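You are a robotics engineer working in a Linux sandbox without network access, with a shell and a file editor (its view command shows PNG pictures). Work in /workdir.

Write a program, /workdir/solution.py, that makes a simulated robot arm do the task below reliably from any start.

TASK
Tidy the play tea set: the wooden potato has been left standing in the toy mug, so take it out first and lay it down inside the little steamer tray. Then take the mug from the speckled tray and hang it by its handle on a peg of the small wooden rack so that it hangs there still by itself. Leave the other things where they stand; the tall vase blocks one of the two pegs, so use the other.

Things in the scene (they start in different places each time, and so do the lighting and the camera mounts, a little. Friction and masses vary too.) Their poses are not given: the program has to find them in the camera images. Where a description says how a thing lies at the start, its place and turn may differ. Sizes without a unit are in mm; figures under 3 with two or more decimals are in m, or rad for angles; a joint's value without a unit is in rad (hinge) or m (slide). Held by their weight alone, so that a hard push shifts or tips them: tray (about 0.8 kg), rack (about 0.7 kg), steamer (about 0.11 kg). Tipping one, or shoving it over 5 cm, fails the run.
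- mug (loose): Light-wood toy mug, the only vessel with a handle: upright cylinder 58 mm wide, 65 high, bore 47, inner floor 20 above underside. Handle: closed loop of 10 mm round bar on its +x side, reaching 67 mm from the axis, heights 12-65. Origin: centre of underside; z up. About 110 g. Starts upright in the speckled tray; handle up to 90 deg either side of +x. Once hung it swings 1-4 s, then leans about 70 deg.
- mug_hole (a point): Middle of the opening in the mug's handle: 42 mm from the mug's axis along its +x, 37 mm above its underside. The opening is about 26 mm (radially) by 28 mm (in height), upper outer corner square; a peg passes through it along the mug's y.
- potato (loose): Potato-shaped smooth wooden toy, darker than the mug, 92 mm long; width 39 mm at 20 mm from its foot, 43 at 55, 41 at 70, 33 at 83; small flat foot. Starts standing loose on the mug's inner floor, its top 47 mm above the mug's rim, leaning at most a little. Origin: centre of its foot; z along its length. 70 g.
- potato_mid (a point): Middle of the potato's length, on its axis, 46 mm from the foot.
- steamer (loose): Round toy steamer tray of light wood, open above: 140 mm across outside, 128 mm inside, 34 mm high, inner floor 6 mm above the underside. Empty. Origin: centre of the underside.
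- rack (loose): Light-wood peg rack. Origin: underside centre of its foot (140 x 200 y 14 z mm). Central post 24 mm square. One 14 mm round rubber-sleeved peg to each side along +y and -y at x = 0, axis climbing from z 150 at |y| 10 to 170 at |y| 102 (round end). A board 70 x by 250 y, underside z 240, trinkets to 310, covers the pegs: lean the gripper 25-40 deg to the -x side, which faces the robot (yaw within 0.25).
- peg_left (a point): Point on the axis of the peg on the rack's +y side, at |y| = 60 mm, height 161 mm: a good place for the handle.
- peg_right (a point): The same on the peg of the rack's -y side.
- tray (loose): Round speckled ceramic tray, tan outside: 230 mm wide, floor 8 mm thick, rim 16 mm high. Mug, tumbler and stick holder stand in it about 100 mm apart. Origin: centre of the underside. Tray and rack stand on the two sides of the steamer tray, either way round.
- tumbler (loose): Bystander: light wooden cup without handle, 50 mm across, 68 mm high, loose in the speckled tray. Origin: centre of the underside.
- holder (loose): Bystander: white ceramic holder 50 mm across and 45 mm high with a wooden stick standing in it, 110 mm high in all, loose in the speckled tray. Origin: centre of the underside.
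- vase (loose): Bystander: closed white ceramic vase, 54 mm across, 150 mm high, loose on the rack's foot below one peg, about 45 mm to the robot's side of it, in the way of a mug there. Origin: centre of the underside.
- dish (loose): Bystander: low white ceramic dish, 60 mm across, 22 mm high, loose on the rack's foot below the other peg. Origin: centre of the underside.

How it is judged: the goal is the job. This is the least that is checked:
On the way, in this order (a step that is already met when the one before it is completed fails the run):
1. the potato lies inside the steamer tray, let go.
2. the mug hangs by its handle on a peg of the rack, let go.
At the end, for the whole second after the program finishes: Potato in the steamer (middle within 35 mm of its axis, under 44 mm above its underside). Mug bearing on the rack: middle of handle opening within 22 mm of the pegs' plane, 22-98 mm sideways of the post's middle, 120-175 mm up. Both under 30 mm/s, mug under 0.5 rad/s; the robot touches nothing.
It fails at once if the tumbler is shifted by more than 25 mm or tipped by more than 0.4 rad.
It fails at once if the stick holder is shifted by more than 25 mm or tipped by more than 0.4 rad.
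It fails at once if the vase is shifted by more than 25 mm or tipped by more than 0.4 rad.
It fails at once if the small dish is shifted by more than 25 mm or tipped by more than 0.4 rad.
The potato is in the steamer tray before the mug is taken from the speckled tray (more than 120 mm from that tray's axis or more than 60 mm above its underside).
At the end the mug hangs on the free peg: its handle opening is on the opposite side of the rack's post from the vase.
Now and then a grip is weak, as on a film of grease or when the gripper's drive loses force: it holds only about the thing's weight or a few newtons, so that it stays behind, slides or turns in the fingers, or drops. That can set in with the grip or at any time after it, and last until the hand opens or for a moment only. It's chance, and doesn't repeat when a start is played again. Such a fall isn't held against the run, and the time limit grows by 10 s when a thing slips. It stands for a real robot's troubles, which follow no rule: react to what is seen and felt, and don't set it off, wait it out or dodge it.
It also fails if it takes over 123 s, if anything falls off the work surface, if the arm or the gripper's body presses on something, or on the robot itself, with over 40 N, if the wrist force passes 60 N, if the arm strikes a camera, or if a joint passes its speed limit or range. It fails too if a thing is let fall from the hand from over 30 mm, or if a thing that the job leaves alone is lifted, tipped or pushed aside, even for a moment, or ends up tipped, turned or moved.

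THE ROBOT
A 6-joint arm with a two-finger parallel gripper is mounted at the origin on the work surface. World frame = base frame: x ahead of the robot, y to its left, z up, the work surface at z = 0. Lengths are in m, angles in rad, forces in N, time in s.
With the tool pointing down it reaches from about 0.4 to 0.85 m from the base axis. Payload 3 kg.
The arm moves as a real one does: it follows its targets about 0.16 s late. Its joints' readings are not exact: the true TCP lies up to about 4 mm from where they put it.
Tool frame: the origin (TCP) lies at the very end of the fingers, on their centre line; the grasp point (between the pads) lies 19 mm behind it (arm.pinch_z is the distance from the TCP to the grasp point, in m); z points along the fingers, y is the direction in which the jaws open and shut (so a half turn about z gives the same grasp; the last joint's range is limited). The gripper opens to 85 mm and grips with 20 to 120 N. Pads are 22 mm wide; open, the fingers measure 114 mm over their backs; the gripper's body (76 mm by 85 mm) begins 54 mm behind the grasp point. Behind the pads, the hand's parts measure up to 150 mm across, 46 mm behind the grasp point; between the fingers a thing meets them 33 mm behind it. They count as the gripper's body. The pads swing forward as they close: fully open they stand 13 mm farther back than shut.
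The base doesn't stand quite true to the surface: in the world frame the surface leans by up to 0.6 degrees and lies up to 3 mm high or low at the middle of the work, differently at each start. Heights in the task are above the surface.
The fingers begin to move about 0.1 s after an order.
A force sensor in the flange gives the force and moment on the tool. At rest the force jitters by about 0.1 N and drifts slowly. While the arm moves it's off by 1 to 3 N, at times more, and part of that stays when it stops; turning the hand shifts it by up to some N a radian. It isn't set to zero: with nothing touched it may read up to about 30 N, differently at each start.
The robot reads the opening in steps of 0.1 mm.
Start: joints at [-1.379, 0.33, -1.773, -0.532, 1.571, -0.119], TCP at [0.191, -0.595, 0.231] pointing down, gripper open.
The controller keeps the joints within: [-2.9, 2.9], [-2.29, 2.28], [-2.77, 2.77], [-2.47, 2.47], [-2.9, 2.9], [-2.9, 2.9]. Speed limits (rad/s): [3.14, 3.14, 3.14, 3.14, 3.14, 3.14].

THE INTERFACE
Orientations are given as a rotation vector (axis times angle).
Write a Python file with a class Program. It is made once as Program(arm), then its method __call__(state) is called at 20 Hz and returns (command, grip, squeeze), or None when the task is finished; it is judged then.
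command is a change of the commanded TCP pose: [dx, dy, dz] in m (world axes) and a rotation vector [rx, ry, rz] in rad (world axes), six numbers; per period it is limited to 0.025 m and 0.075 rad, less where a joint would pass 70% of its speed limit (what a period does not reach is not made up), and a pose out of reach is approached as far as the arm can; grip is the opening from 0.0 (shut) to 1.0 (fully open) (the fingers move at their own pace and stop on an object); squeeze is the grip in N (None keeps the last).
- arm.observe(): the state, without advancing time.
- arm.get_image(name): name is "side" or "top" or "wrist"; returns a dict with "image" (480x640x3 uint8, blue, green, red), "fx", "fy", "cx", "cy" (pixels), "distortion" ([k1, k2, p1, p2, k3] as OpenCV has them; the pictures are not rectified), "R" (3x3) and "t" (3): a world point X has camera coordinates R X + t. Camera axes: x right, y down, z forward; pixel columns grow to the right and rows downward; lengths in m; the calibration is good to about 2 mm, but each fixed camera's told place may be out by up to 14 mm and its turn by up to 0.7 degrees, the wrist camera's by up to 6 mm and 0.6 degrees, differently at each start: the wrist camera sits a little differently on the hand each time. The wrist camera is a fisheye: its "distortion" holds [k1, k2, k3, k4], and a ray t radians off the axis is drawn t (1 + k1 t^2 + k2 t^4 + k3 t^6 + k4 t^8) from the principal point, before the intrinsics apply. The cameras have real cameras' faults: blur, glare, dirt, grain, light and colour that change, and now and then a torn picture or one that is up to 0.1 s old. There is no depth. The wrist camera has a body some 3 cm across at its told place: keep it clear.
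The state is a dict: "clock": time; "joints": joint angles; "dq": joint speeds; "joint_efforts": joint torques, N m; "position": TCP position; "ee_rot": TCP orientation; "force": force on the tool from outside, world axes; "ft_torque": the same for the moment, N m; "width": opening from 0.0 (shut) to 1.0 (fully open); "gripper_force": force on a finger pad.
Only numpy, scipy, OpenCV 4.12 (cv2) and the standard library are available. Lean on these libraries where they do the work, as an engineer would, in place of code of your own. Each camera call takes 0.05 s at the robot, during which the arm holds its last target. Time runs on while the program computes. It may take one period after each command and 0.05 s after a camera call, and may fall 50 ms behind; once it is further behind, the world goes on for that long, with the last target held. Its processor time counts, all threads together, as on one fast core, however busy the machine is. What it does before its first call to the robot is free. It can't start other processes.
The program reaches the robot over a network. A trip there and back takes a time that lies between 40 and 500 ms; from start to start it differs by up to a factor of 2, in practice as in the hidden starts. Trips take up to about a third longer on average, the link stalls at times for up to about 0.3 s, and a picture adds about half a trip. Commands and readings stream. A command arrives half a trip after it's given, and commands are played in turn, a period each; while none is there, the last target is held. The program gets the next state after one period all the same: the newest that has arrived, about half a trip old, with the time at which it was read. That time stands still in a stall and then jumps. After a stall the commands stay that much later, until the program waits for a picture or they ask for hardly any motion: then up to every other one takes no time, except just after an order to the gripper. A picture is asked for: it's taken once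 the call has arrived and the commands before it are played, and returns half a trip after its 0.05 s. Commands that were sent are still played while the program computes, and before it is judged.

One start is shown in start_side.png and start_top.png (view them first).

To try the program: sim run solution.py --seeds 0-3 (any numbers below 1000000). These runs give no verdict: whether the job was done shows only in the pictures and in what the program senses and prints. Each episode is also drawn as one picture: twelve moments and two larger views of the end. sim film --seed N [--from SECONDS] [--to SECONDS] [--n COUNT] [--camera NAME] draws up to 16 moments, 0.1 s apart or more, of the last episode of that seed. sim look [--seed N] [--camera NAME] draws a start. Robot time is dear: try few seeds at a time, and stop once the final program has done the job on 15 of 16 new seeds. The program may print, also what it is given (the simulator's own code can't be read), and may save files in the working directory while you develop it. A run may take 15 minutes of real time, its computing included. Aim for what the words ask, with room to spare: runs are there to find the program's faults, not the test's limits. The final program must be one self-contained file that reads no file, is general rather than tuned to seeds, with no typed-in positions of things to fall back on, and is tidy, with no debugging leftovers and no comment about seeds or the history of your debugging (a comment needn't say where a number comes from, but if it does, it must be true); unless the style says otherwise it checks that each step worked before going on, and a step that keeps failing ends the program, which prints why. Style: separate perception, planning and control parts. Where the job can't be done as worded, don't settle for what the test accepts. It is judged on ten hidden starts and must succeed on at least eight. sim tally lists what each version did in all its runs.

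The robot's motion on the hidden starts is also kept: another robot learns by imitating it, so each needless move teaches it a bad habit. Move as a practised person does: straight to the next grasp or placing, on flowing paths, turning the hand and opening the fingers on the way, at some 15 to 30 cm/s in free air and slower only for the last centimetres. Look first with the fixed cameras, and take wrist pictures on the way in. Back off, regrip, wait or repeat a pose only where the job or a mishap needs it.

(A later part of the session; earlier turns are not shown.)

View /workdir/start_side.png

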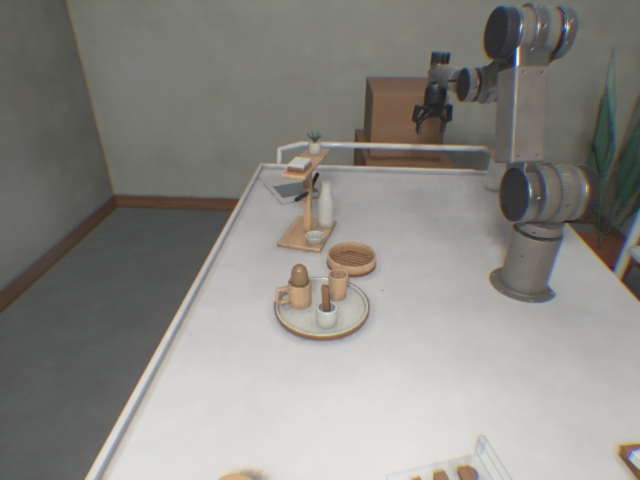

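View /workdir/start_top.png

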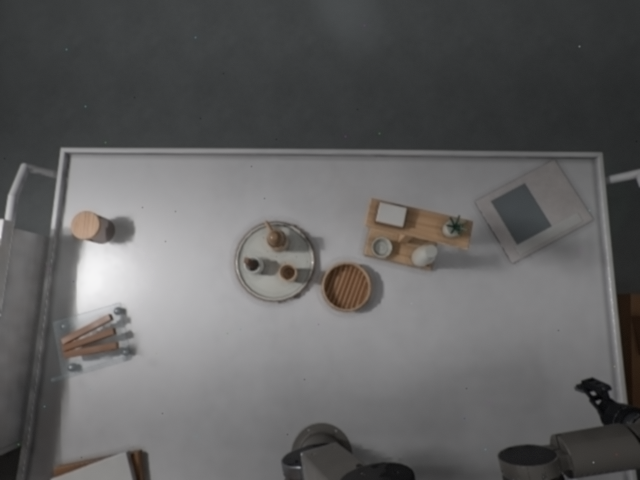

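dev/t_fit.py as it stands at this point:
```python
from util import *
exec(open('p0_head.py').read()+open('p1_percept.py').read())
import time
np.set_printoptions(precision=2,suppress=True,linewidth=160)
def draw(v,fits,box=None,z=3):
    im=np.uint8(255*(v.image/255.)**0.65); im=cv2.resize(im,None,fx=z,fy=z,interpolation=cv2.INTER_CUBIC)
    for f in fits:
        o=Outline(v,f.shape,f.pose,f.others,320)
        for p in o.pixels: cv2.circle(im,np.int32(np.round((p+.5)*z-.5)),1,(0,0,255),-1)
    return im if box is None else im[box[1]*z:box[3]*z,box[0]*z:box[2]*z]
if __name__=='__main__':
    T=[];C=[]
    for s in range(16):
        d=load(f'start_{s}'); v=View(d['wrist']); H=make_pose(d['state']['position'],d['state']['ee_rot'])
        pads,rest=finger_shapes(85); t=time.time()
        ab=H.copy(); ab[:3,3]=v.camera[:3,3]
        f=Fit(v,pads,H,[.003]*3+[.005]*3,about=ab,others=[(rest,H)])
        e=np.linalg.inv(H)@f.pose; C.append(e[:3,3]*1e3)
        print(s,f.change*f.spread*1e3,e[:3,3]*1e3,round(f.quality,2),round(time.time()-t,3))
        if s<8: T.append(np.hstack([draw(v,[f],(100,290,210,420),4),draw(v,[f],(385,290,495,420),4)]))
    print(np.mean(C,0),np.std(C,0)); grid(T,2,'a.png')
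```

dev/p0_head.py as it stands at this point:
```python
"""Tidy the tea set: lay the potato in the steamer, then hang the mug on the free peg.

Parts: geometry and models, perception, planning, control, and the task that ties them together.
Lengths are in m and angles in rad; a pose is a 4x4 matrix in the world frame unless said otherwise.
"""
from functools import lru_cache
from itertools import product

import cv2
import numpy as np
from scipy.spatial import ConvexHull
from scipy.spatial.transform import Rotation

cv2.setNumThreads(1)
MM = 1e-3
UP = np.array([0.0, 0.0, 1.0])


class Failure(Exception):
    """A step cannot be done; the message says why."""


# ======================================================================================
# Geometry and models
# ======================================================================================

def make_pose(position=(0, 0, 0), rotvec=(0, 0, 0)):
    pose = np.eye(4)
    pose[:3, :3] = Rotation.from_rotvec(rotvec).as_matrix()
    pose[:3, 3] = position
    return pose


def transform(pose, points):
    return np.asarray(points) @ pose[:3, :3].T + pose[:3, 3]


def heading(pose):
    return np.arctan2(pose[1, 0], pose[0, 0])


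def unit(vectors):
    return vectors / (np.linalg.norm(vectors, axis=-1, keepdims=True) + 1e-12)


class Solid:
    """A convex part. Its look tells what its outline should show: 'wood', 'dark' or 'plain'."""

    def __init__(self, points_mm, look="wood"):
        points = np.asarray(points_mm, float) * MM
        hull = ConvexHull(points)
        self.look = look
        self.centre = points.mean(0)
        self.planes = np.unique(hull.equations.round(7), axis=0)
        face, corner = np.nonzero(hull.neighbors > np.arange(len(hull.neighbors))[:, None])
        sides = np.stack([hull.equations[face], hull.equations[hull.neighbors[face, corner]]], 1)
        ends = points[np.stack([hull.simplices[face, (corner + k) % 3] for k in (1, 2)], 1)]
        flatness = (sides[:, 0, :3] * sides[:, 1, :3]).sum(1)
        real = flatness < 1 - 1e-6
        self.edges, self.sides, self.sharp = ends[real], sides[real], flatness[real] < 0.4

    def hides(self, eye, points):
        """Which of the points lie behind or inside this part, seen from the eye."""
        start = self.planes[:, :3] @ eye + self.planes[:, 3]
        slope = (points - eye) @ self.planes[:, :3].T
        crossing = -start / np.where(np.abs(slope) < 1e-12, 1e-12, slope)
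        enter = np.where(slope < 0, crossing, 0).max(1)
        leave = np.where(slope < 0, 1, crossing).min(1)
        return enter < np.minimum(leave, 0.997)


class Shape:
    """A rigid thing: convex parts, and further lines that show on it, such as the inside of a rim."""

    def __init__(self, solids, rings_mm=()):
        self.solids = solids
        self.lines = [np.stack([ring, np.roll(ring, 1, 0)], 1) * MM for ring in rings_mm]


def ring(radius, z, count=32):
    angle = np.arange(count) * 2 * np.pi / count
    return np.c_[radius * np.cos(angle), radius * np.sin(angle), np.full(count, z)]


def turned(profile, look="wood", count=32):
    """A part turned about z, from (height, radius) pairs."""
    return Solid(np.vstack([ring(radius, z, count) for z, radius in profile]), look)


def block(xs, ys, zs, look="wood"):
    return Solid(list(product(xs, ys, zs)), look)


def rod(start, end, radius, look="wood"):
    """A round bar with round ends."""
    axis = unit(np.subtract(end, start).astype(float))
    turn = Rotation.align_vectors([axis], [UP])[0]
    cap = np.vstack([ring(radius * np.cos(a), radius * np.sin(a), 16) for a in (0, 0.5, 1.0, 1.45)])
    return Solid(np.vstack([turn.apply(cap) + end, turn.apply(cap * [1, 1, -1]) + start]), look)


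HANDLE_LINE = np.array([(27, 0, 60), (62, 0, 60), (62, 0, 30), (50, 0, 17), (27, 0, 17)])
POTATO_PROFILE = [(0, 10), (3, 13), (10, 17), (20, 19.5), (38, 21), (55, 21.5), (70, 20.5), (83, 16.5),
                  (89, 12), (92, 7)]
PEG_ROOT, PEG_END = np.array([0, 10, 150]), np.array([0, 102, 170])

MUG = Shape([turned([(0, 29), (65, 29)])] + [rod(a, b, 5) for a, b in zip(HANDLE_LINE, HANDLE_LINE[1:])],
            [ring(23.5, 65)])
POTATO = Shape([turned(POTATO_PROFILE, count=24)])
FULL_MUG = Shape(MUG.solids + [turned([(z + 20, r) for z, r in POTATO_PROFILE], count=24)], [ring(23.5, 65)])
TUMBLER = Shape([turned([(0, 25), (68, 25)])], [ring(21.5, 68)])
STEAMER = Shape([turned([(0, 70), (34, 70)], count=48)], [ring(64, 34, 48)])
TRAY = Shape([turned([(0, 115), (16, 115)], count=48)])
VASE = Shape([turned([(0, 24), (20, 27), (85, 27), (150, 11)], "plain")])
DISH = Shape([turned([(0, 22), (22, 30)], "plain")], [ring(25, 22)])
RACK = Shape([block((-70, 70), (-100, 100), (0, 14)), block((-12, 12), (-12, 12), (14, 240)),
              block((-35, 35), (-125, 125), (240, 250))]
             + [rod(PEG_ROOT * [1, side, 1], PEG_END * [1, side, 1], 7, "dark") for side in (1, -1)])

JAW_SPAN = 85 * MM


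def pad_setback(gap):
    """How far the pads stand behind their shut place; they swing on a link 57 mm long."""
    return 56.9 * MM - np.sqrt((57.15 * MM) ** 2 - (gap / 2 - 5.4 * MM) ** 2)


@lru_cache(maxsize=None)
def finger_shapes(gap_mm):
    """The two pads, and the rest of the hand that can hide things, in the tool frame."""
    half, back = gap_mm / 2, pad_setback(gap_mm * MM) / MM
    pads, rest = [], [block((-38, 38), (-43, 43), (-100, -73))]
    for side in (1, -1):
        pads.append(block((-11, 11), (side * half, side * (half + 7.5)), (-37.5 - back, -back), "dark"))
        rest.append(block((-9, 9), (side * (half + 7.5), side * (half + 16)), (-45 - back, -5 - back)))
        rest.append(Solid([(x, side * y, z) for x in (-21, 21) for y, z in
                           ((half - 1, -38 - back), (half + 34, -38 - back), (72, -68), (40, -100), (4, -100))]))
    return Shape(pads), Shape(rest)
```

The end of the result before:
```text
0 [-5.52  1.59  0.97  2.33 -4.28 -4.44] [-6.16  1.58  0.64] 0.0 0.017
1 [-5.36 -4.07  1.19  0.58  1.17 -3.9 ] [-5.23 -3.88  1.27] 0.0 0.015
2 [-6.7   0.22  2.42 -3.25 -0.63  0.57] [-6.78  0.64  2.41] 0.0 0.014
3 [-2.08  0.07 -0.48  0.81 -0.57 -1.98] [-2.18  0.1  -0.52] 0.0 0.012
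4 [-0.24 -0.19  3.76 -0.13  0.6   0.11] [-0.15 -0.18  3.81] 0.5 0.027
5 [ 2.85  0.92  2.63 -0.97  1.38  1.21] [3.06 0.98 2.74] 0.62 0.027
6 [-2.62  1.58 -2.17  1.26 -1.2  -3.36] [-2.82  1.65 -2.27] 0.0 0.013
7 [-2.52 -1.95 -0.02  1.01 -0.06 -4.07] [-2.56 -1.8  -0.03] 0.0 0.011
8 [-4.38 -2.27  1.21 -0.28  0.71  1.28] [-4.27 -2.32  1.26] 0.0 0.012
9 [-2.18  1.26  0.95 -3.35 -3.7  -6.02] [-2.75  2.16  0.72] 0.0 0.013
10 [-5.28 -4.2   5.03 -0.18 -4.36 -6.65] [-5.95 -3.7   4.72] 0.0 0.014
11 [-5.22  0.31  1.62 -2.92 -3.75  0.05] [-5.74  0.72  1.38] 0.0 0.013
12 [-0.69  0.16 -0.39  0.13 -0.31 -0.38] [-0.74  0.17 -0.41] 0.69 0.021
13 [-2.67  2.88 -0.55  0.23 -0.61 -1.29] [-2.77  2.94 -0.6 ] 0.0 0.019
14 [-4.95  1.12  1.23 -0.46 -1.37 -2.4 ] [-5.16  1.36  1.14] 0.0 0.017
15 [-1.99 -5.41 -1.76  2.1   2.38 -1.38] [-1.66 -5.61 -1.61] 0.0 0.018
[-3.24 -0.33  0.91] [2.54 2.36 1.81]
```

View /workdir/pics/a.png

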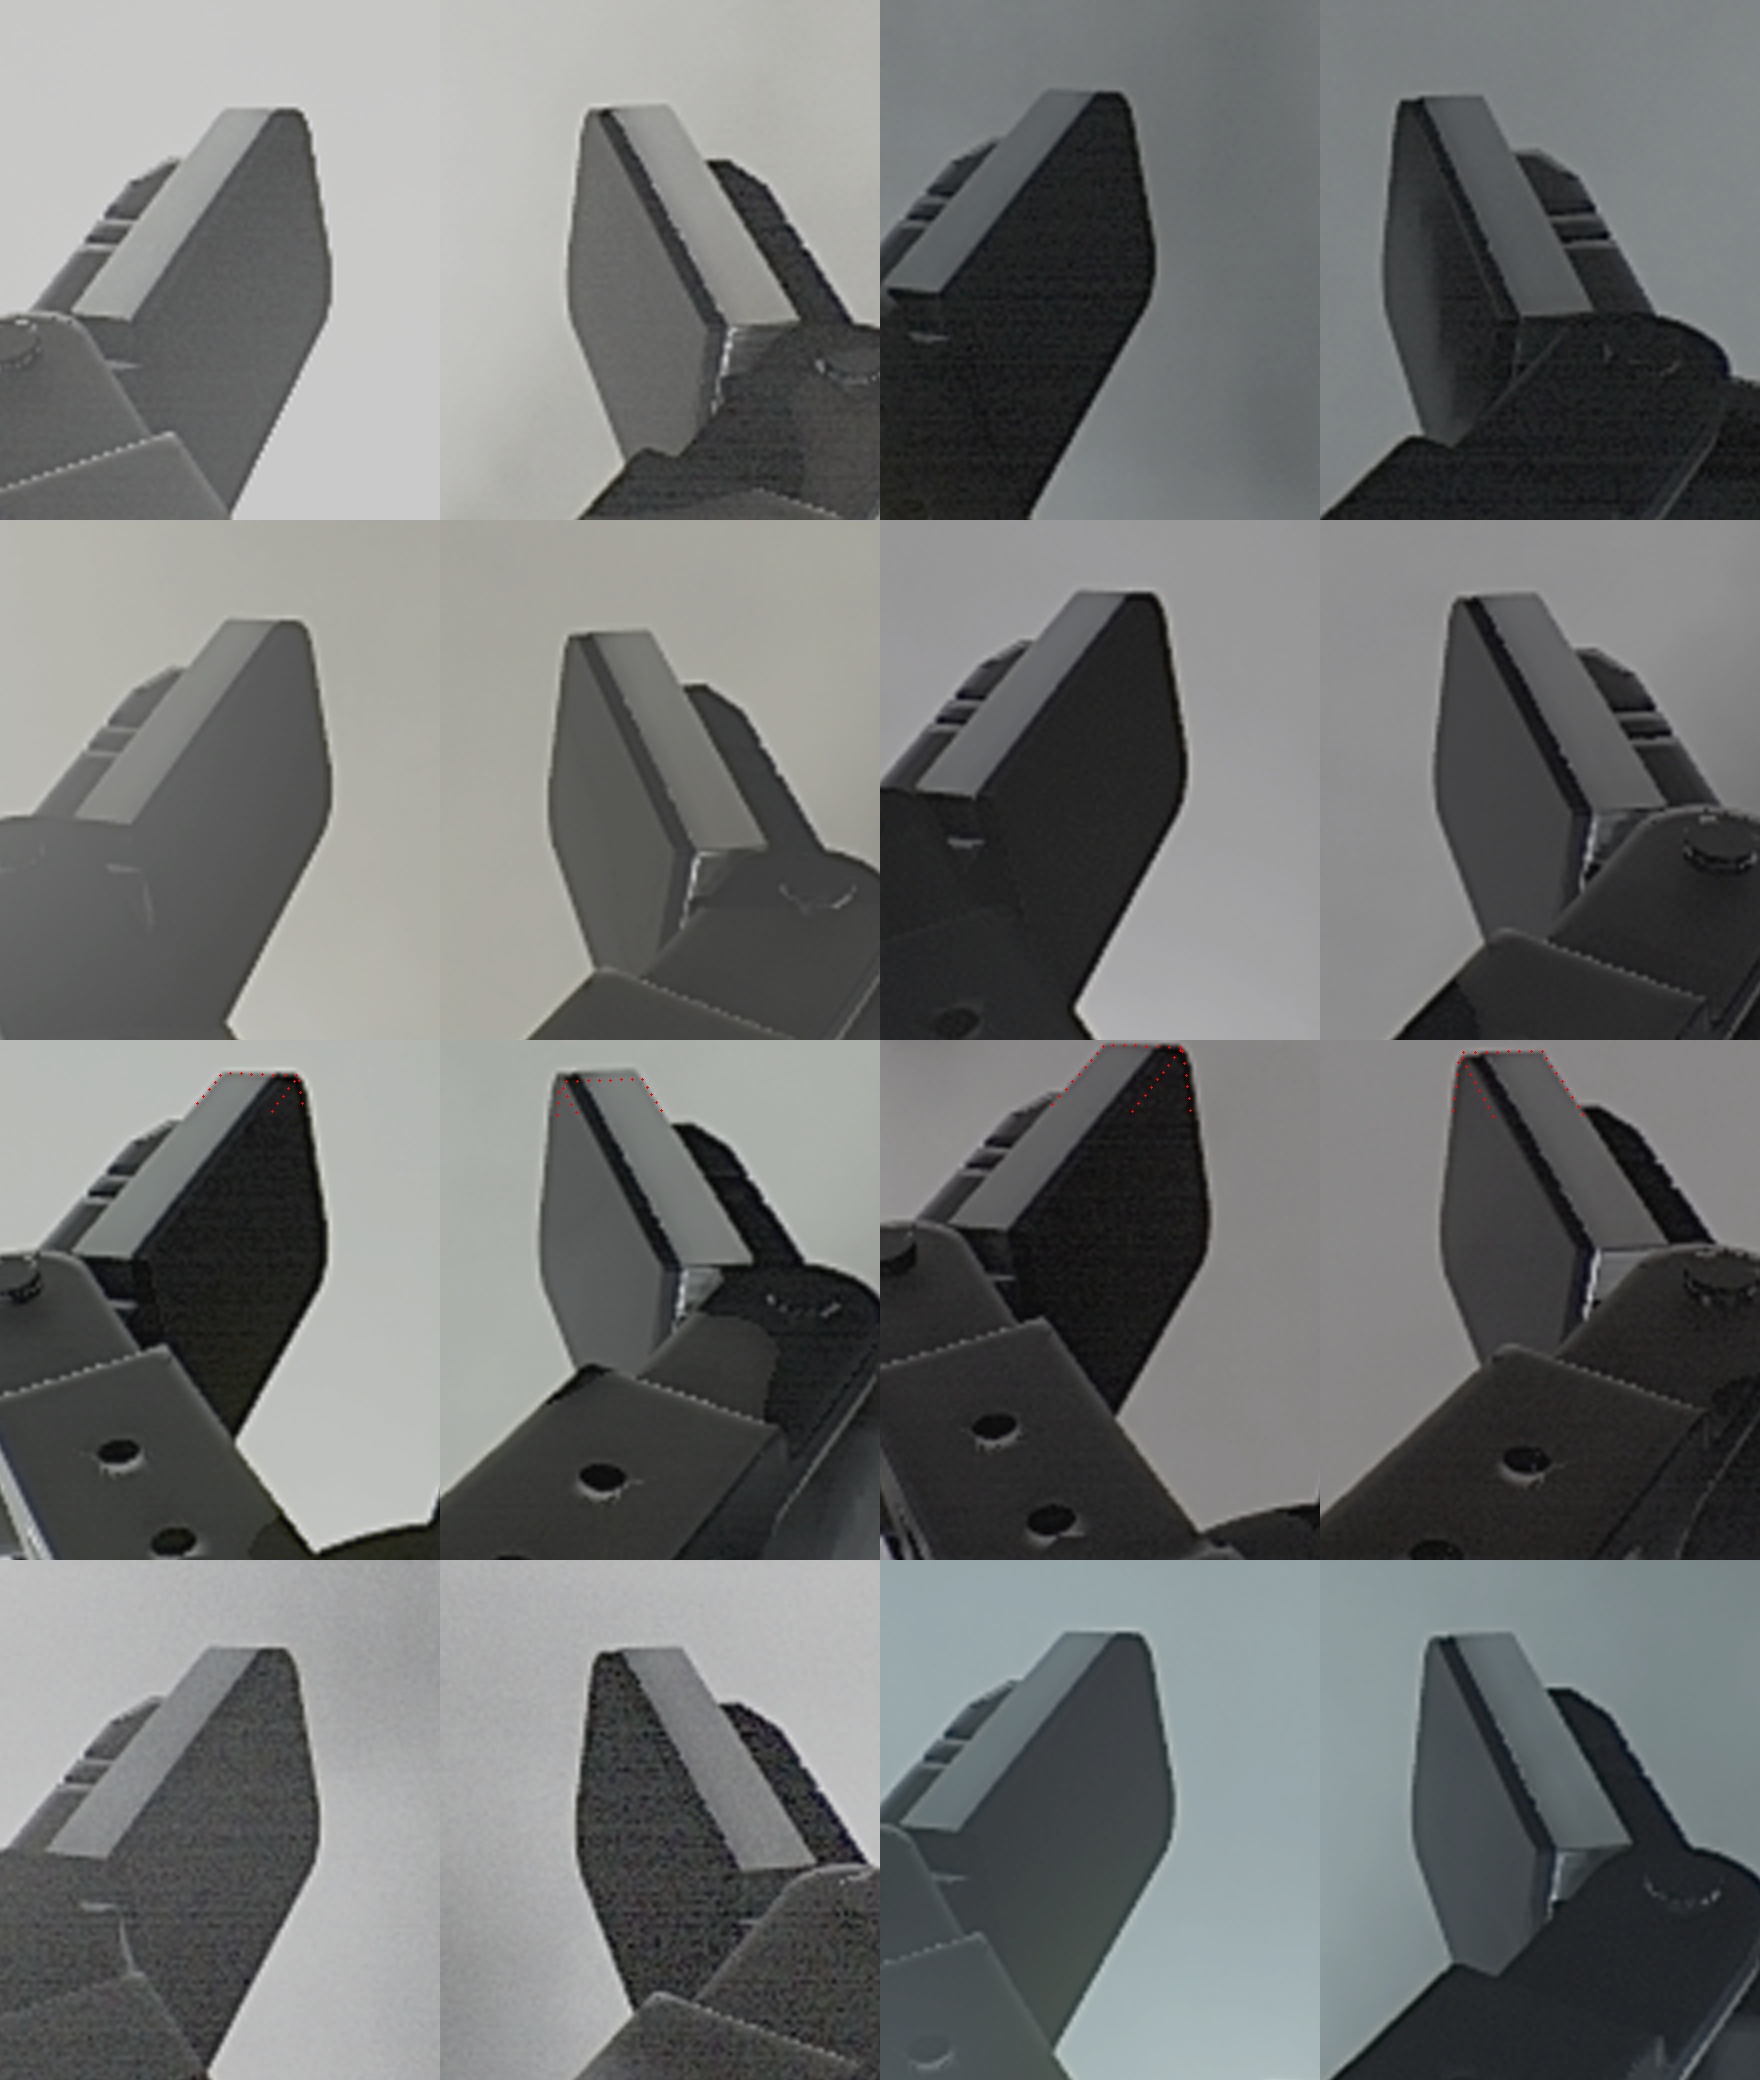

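```bash
cd /workdir/dev; python3 - <<'E'
s=open('p0_head.py').read()
a=s.index('@lru_cache')
s=s[:a]+'''def open_pads():
    """The outline of the front parts of the two pads when fully open, in the tool frame."""
    tip, solids = -pad_setback(JAW_SPAN) / MM, []
    for side in (1, -1):
        plate = product((-11, 11), (side * 43.7, side * 50), (tip, tip - 22))
        rubber = product((-10.3, 10.3), (side * 42.5,), (tip - 0.7, tip - 22))
        pad = Solid([*plate, *rubber], "dark")
        front = pad.edges[..., 2].max(1) > (tip - 1) * MM
        pad.edges, pad.sides, pad.sharp = pad.edges[front], pad.sides[front], np.zeros(front.sum(), bool)
        solids.append(pad)
    return Shape(solids)


@lru_cache(maxsize=None)
def hand_shape(gap_mm):
    """The parts of the hand that hide things from the wrist camera, in the tool frame."""
    half, tip = gap_mm / 2, -pad_setback(gap_mm * MM) / MM
    solids = [block((-38, 38), (-43, 43), (-100, -78))]
    for side in (1, -1):
        solids.append(block((-12, 12), (side * (half - 0.5), side * (half + 15)), (tip - 45, tip + 1)))
        links = ((half, tip - 42), (half + 30, tip - 42), (74, -68), (50, -100), (4, -100))
        solids.append(Solid([(x, side * y, z) for x in (-19, 19) for y, z in links]))
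    return Shape(solids)


'''
open('p0_head.py','w').write(s)
s=open('t_fit.py').read()
s=s.replace("pads,rest=finger_shapes(85)","pads=open_pads()").replace(",others=[(rest,H)]","")
open('t_fit.py','w').write(s)
E
python3 t_fit.py
```

View /workdir/pics/a.png

```text
0 [-4.06  1.27 -0.22 -2.39 -1.61  3.15] [-4.26  1.38 -0.31] 0.56 0.055
1 [-3.3  -4.27  0.72 -2.03 -1.74  6.23] [-3.49 -4.43  0.62] 0.62 0.056
2 [-5.12  0.42  2.75 -0.37 -1.58 -0.52] [-5.34  0.51  2.64] 0.54 0.057
3 [-0.78 -0.16 -0.95 -0.71 -1.02  1.88] [-0.91 -0.2  -1.02] 0.5 0.043
4 [ 0.05 -0.45  5.94 -2.4   0.61  3.96] [ 0.18 -0.39  6.  ] 0.6 0.049
5 [ 2.57  1.09  4.   -0.29  1.1   0.24] [2.72 1.11 4.08] 0.66 0.05
6 [-1.17  1.35 -2.55 -1.16 -1.51  1.06] [-1.37  1.43 -2.65] 0.56 0.052
7 [-1.16 -2.02  0.36 -2.26 -1.2   5.16] [-1.28 -2.07  0.3 ] 0.65 0.056
8 [-2.15 -2.32  0.71  0.13 -0.89  1.05] [-2.27 -2.41  0.65] 0.52 0.065
9 [-0.97  1.92  0.39 -0.72 -0.94 -0.2 ] [-1.11  2.03  0.33] 0.63 0.039
10 [-4.44 -4.08  4.23 -1.87 -1.32  5.63] [-4.57 -4.21  4.15] 0.62 0.051
11 [-6.26  1.39  3.61 -0.1  -1.91  0.04] [-6.52  1.4   3.47] 0.62 0.048
12 [ 1.11 -0.79 -1.99 -0.54 -0.77  1.8 ] [ 1.02 -0.84 -2.04] 0.6 0.045
13 [-1.    2.51 -0.83  0.04 -1.06 -1.64] [-1.17  2.62 -0.9 ] 0.57 0.052
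14 [-3.55  0.94  0.63 -0.22 -1.59 -0.14] [-3.77  0.98  0.52] 0.49 0.045
15 [-0.17 -5.43 -2.04 -0.33 -1.22  5.65] [-0.29 -5.78 -2.12] 0.51 0.047
[-2.03 -0.55  0.86] [2.39 2.45 2.45]
```

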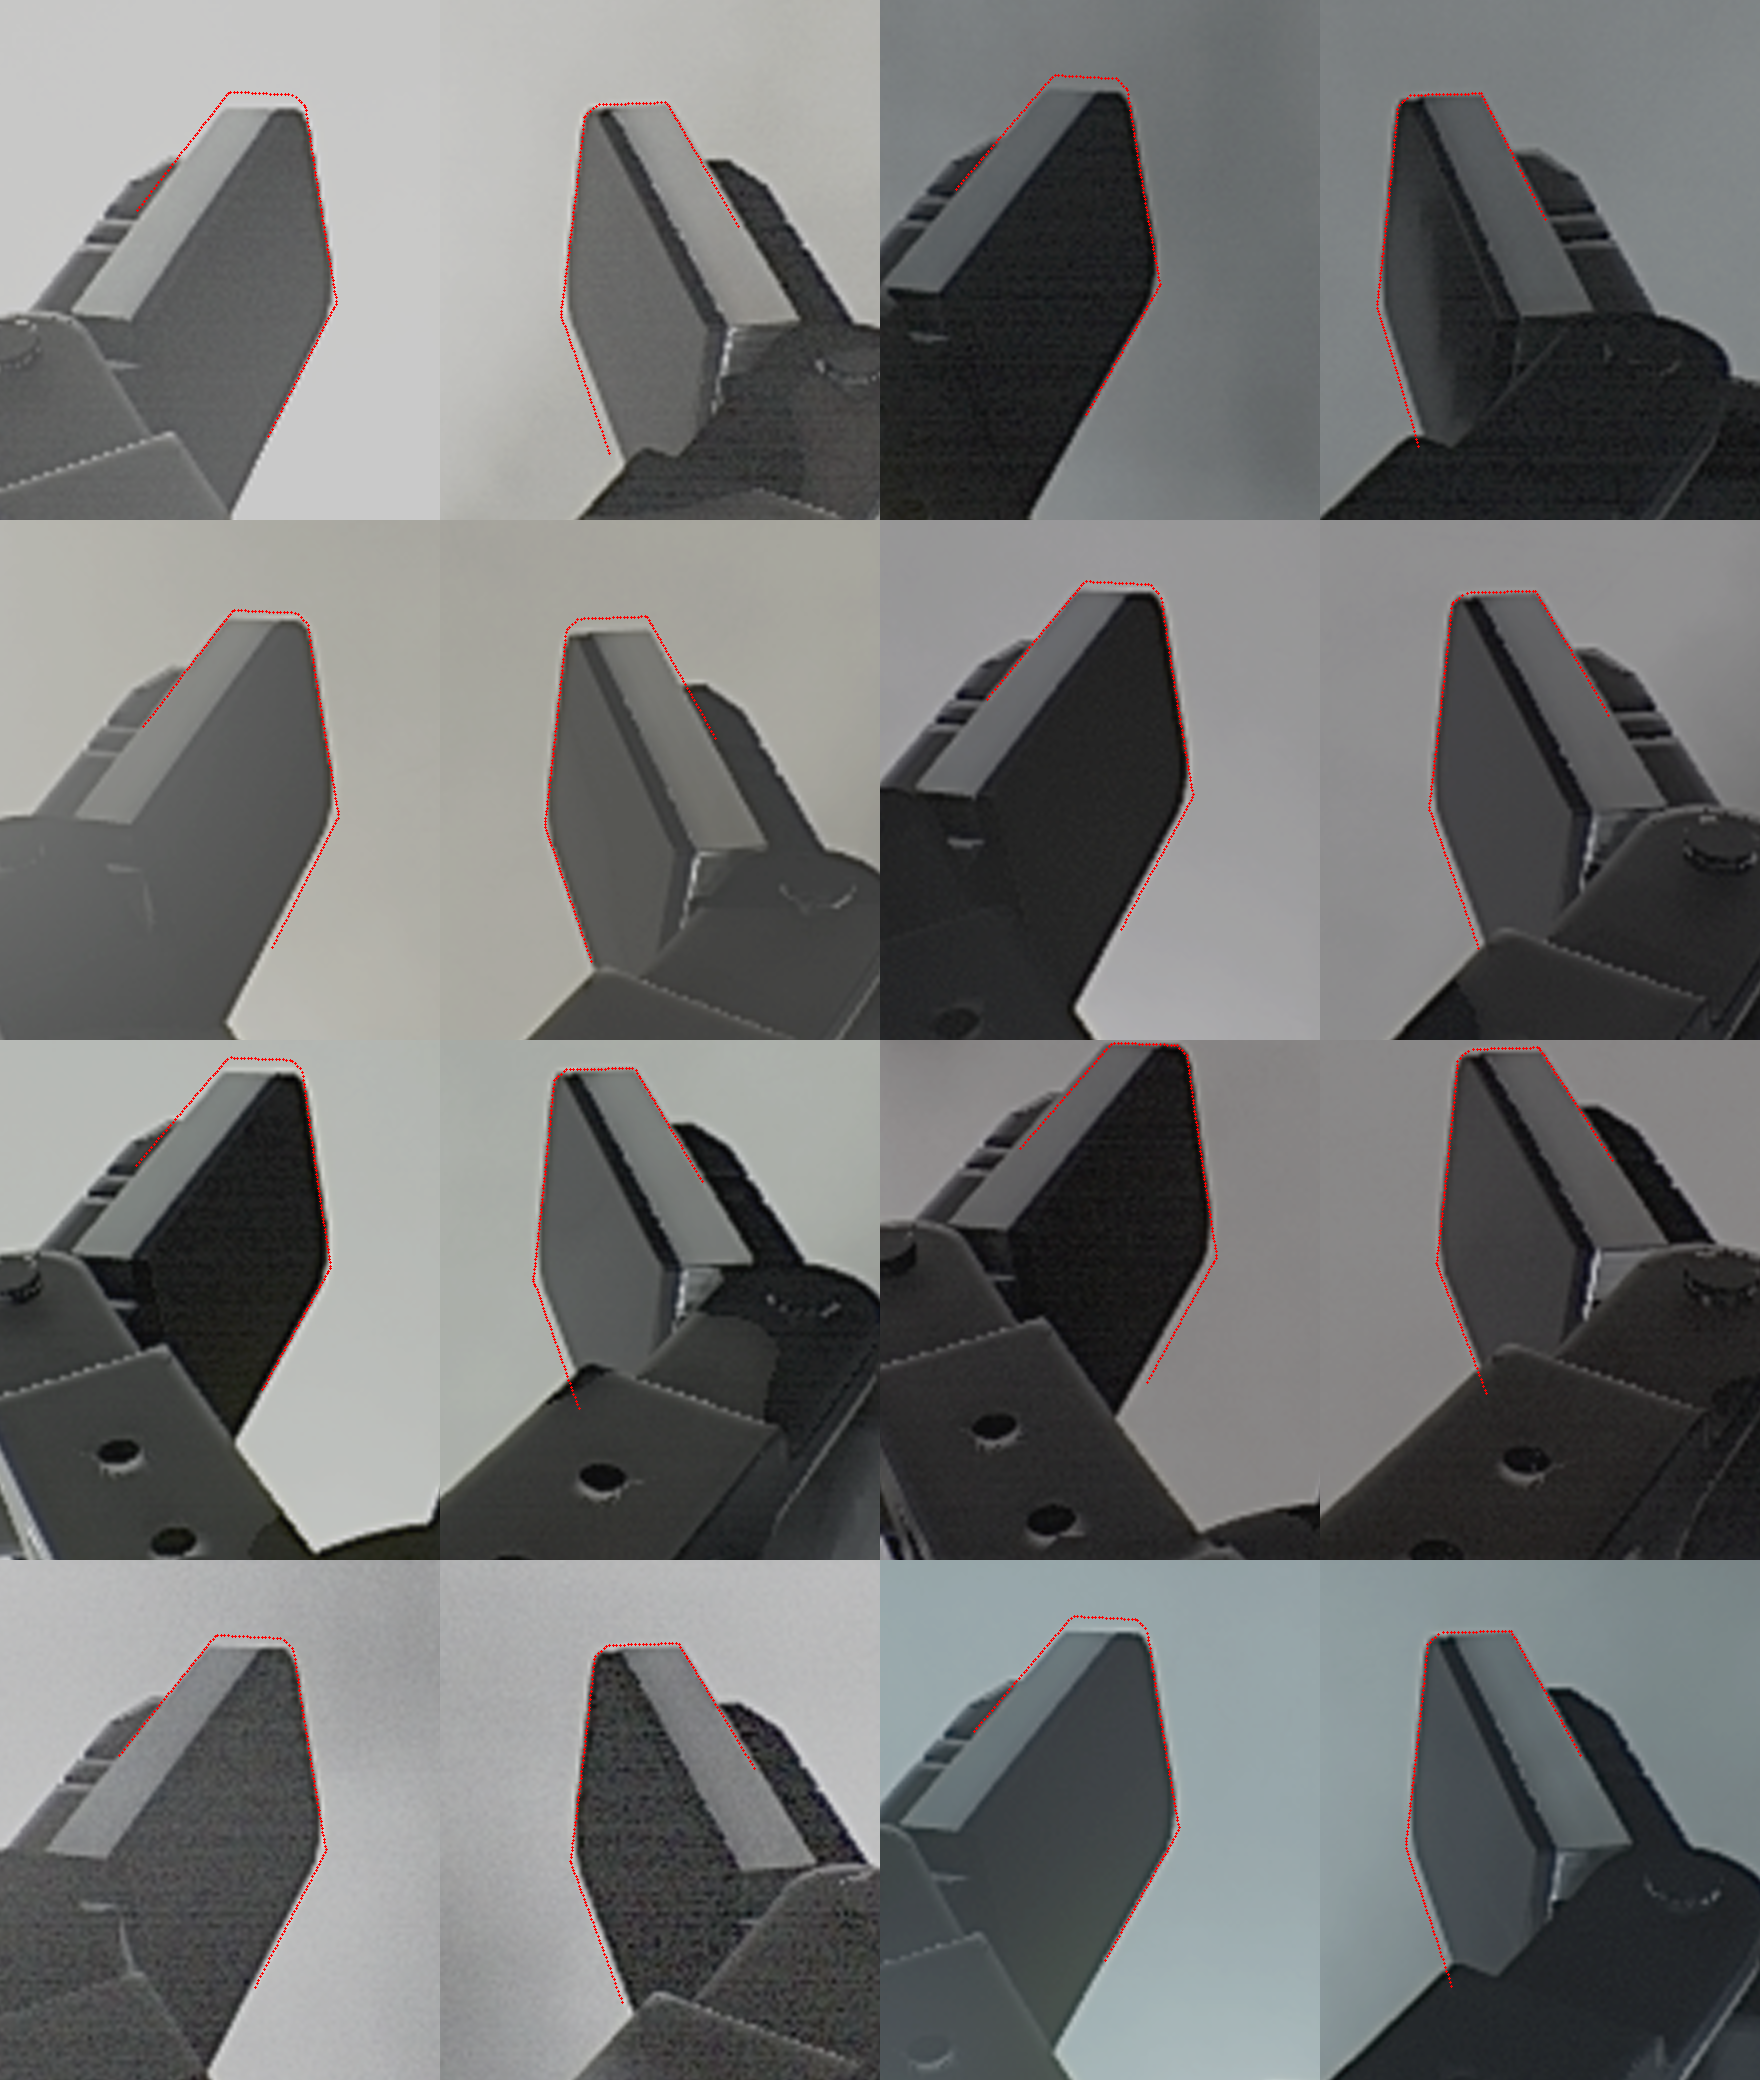

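```bash
cd /workdir/dev; cat > t_pad.py <<'E'
from t_fit import *
from scipy.optimize import minimize
def pads(p):
    w,wr,c,yi,yo,dt=p
    tip, solids = -pad_setback(JAW_SPAN) / MM+dt, []
    for side in (1, -1):
        pts=[(sx*x,side*y,z) for sx in (1,-1) for y,h in ((yi,wr),(yi+1,w),(yo,w)) for x,z in ((h-c,tip),(h,tip-c),(h,tip-20))]
        pad = Solid(pts, "dark")
        front = pad.edges[..., 2].max(1) > (tip - 10) * MM
        pad.edges, pad.sides, pad.sharp = pad.edges[front], pad.sides[front], np.zeros(front.sum(), bool)
        solids.append(pad)
    return Shape(solids)
D=[load(f'start_{s}') for s in range(16)]; V=[View(d['wrist']) for d in D]; Hs=[make_pose(d['state']['position'],d['state']['ee_rot']) for d in D]
def run(p,show=False):
    sh=pads(p); q=[];C=[];T=[]
    for v,H in zip(V,Hs):
        ab=H.copy(); ab[:3,3]=v.camera[:3,3]
        f=Fit(v,sh,H,[.003]*3+[.006]*3,about=ab); o=Outline(v,sh,f.pose); off,tr=o.edge_offsets(3)
        q.append((tr*np.exp(-(off/0.8)**2)).mean()); C.append(np.r_[(np.linalg.inv(H)@f.pose)[:3,3]*1e3,(f.change*f.spread)[3:]*1e3])
        if show and len(T)<6: T.append(np.hstack([draw(v,[f],(100,290,210,420),4),draw(v,[f],(385,290,495,420),4)]))
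    if show: print(np.array(C),np.array(q)); grid(T,2,'a.png')
    return np.mean(q),np.mean(C,0)
if __name__=='__main__':
  p=np.array([11,10,1.5,42.5,50,0.]); b=run(p)[0]
  for st in (0.6,0.6,0.3):
    for i in range(5):
        if i==3: continue
        for d in (st,-st):
            r=p.copy(); r[i]+=d; q,m=run(r)
            if q>b: p,b=r,q; print(p,round(q,3),m); break
  print(run(p,True))
E
python3 t_pad.py
```

View /workdir/pics/a.png

```text
[10.4 10.   1.5 42.5 50.   0. ] 0.782 [-1.3  -0.58  0.39  0.3  -0.58 -1.13]
[10.4 10.   1.2 42.5 50.   0. ] 0.785 [-1.37 -0.58  0.31  0.19 -0.95 -1.09]
[10.4 10.   1.2 42.5 49.7  0. ] 0.789 [-1.26 -0.57  0.23  0.44 -0.42 -1.04]
[[-3.61  1.42 -0.91  3.67 -2.1  -6.16]
 [-2.78 -4.43  0.06  3.11 -0.84 -2.16]
 [-4.85  0.48  1.91 -3.07 -1.51  3.42]
 [ 0.04 -0.23 -1.62  1.73 -0.31 -2.44]
 [ 0.78 -0.38  5.45  2.75  1.25 -5.87]
 [ 3.91  1.07  3.53 -2.61  2.8   2.4 ]
 [-0.53  1.4  -3.29  0.95 -0.95 -3.96]
 [-0.61 -2.07 -0.28  2.7  -0.55 -3.93]
 [-1.8  -2.44 -0.12 -2.31 -0.76  4.82]
 [-0.46  2.02 -0.36 -1.19  0.39 -1.01]
 [-3.88 -4.21  3.63  3.81 -0.62 -3.27]
 [-5.1   1.3   2.86 -4.01 -1.84  1.69]
 [ 1.65 -0.84 -2.75  0.87  0.22  0.05]
 [-0.52  2.59 -1.61 -3.01 -0.3   0.9 ]
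 [-2.95  0.95 -0.1   0.74 -1.03 -2.  ]
 [ 0.62 -5.8  -2.7   2.93 -0.62  0.92]] [0.78 0.78 0.79 0.8  0.81 0.81 0.78 0.79 0.77 0.78 0.81 0.79 0.76 0.78 0.8  0.78]
(np.float64(0.7890319771732691), array([-1.26, -0.57,  0.23,  0.44, -0.42, -1.04]))
```

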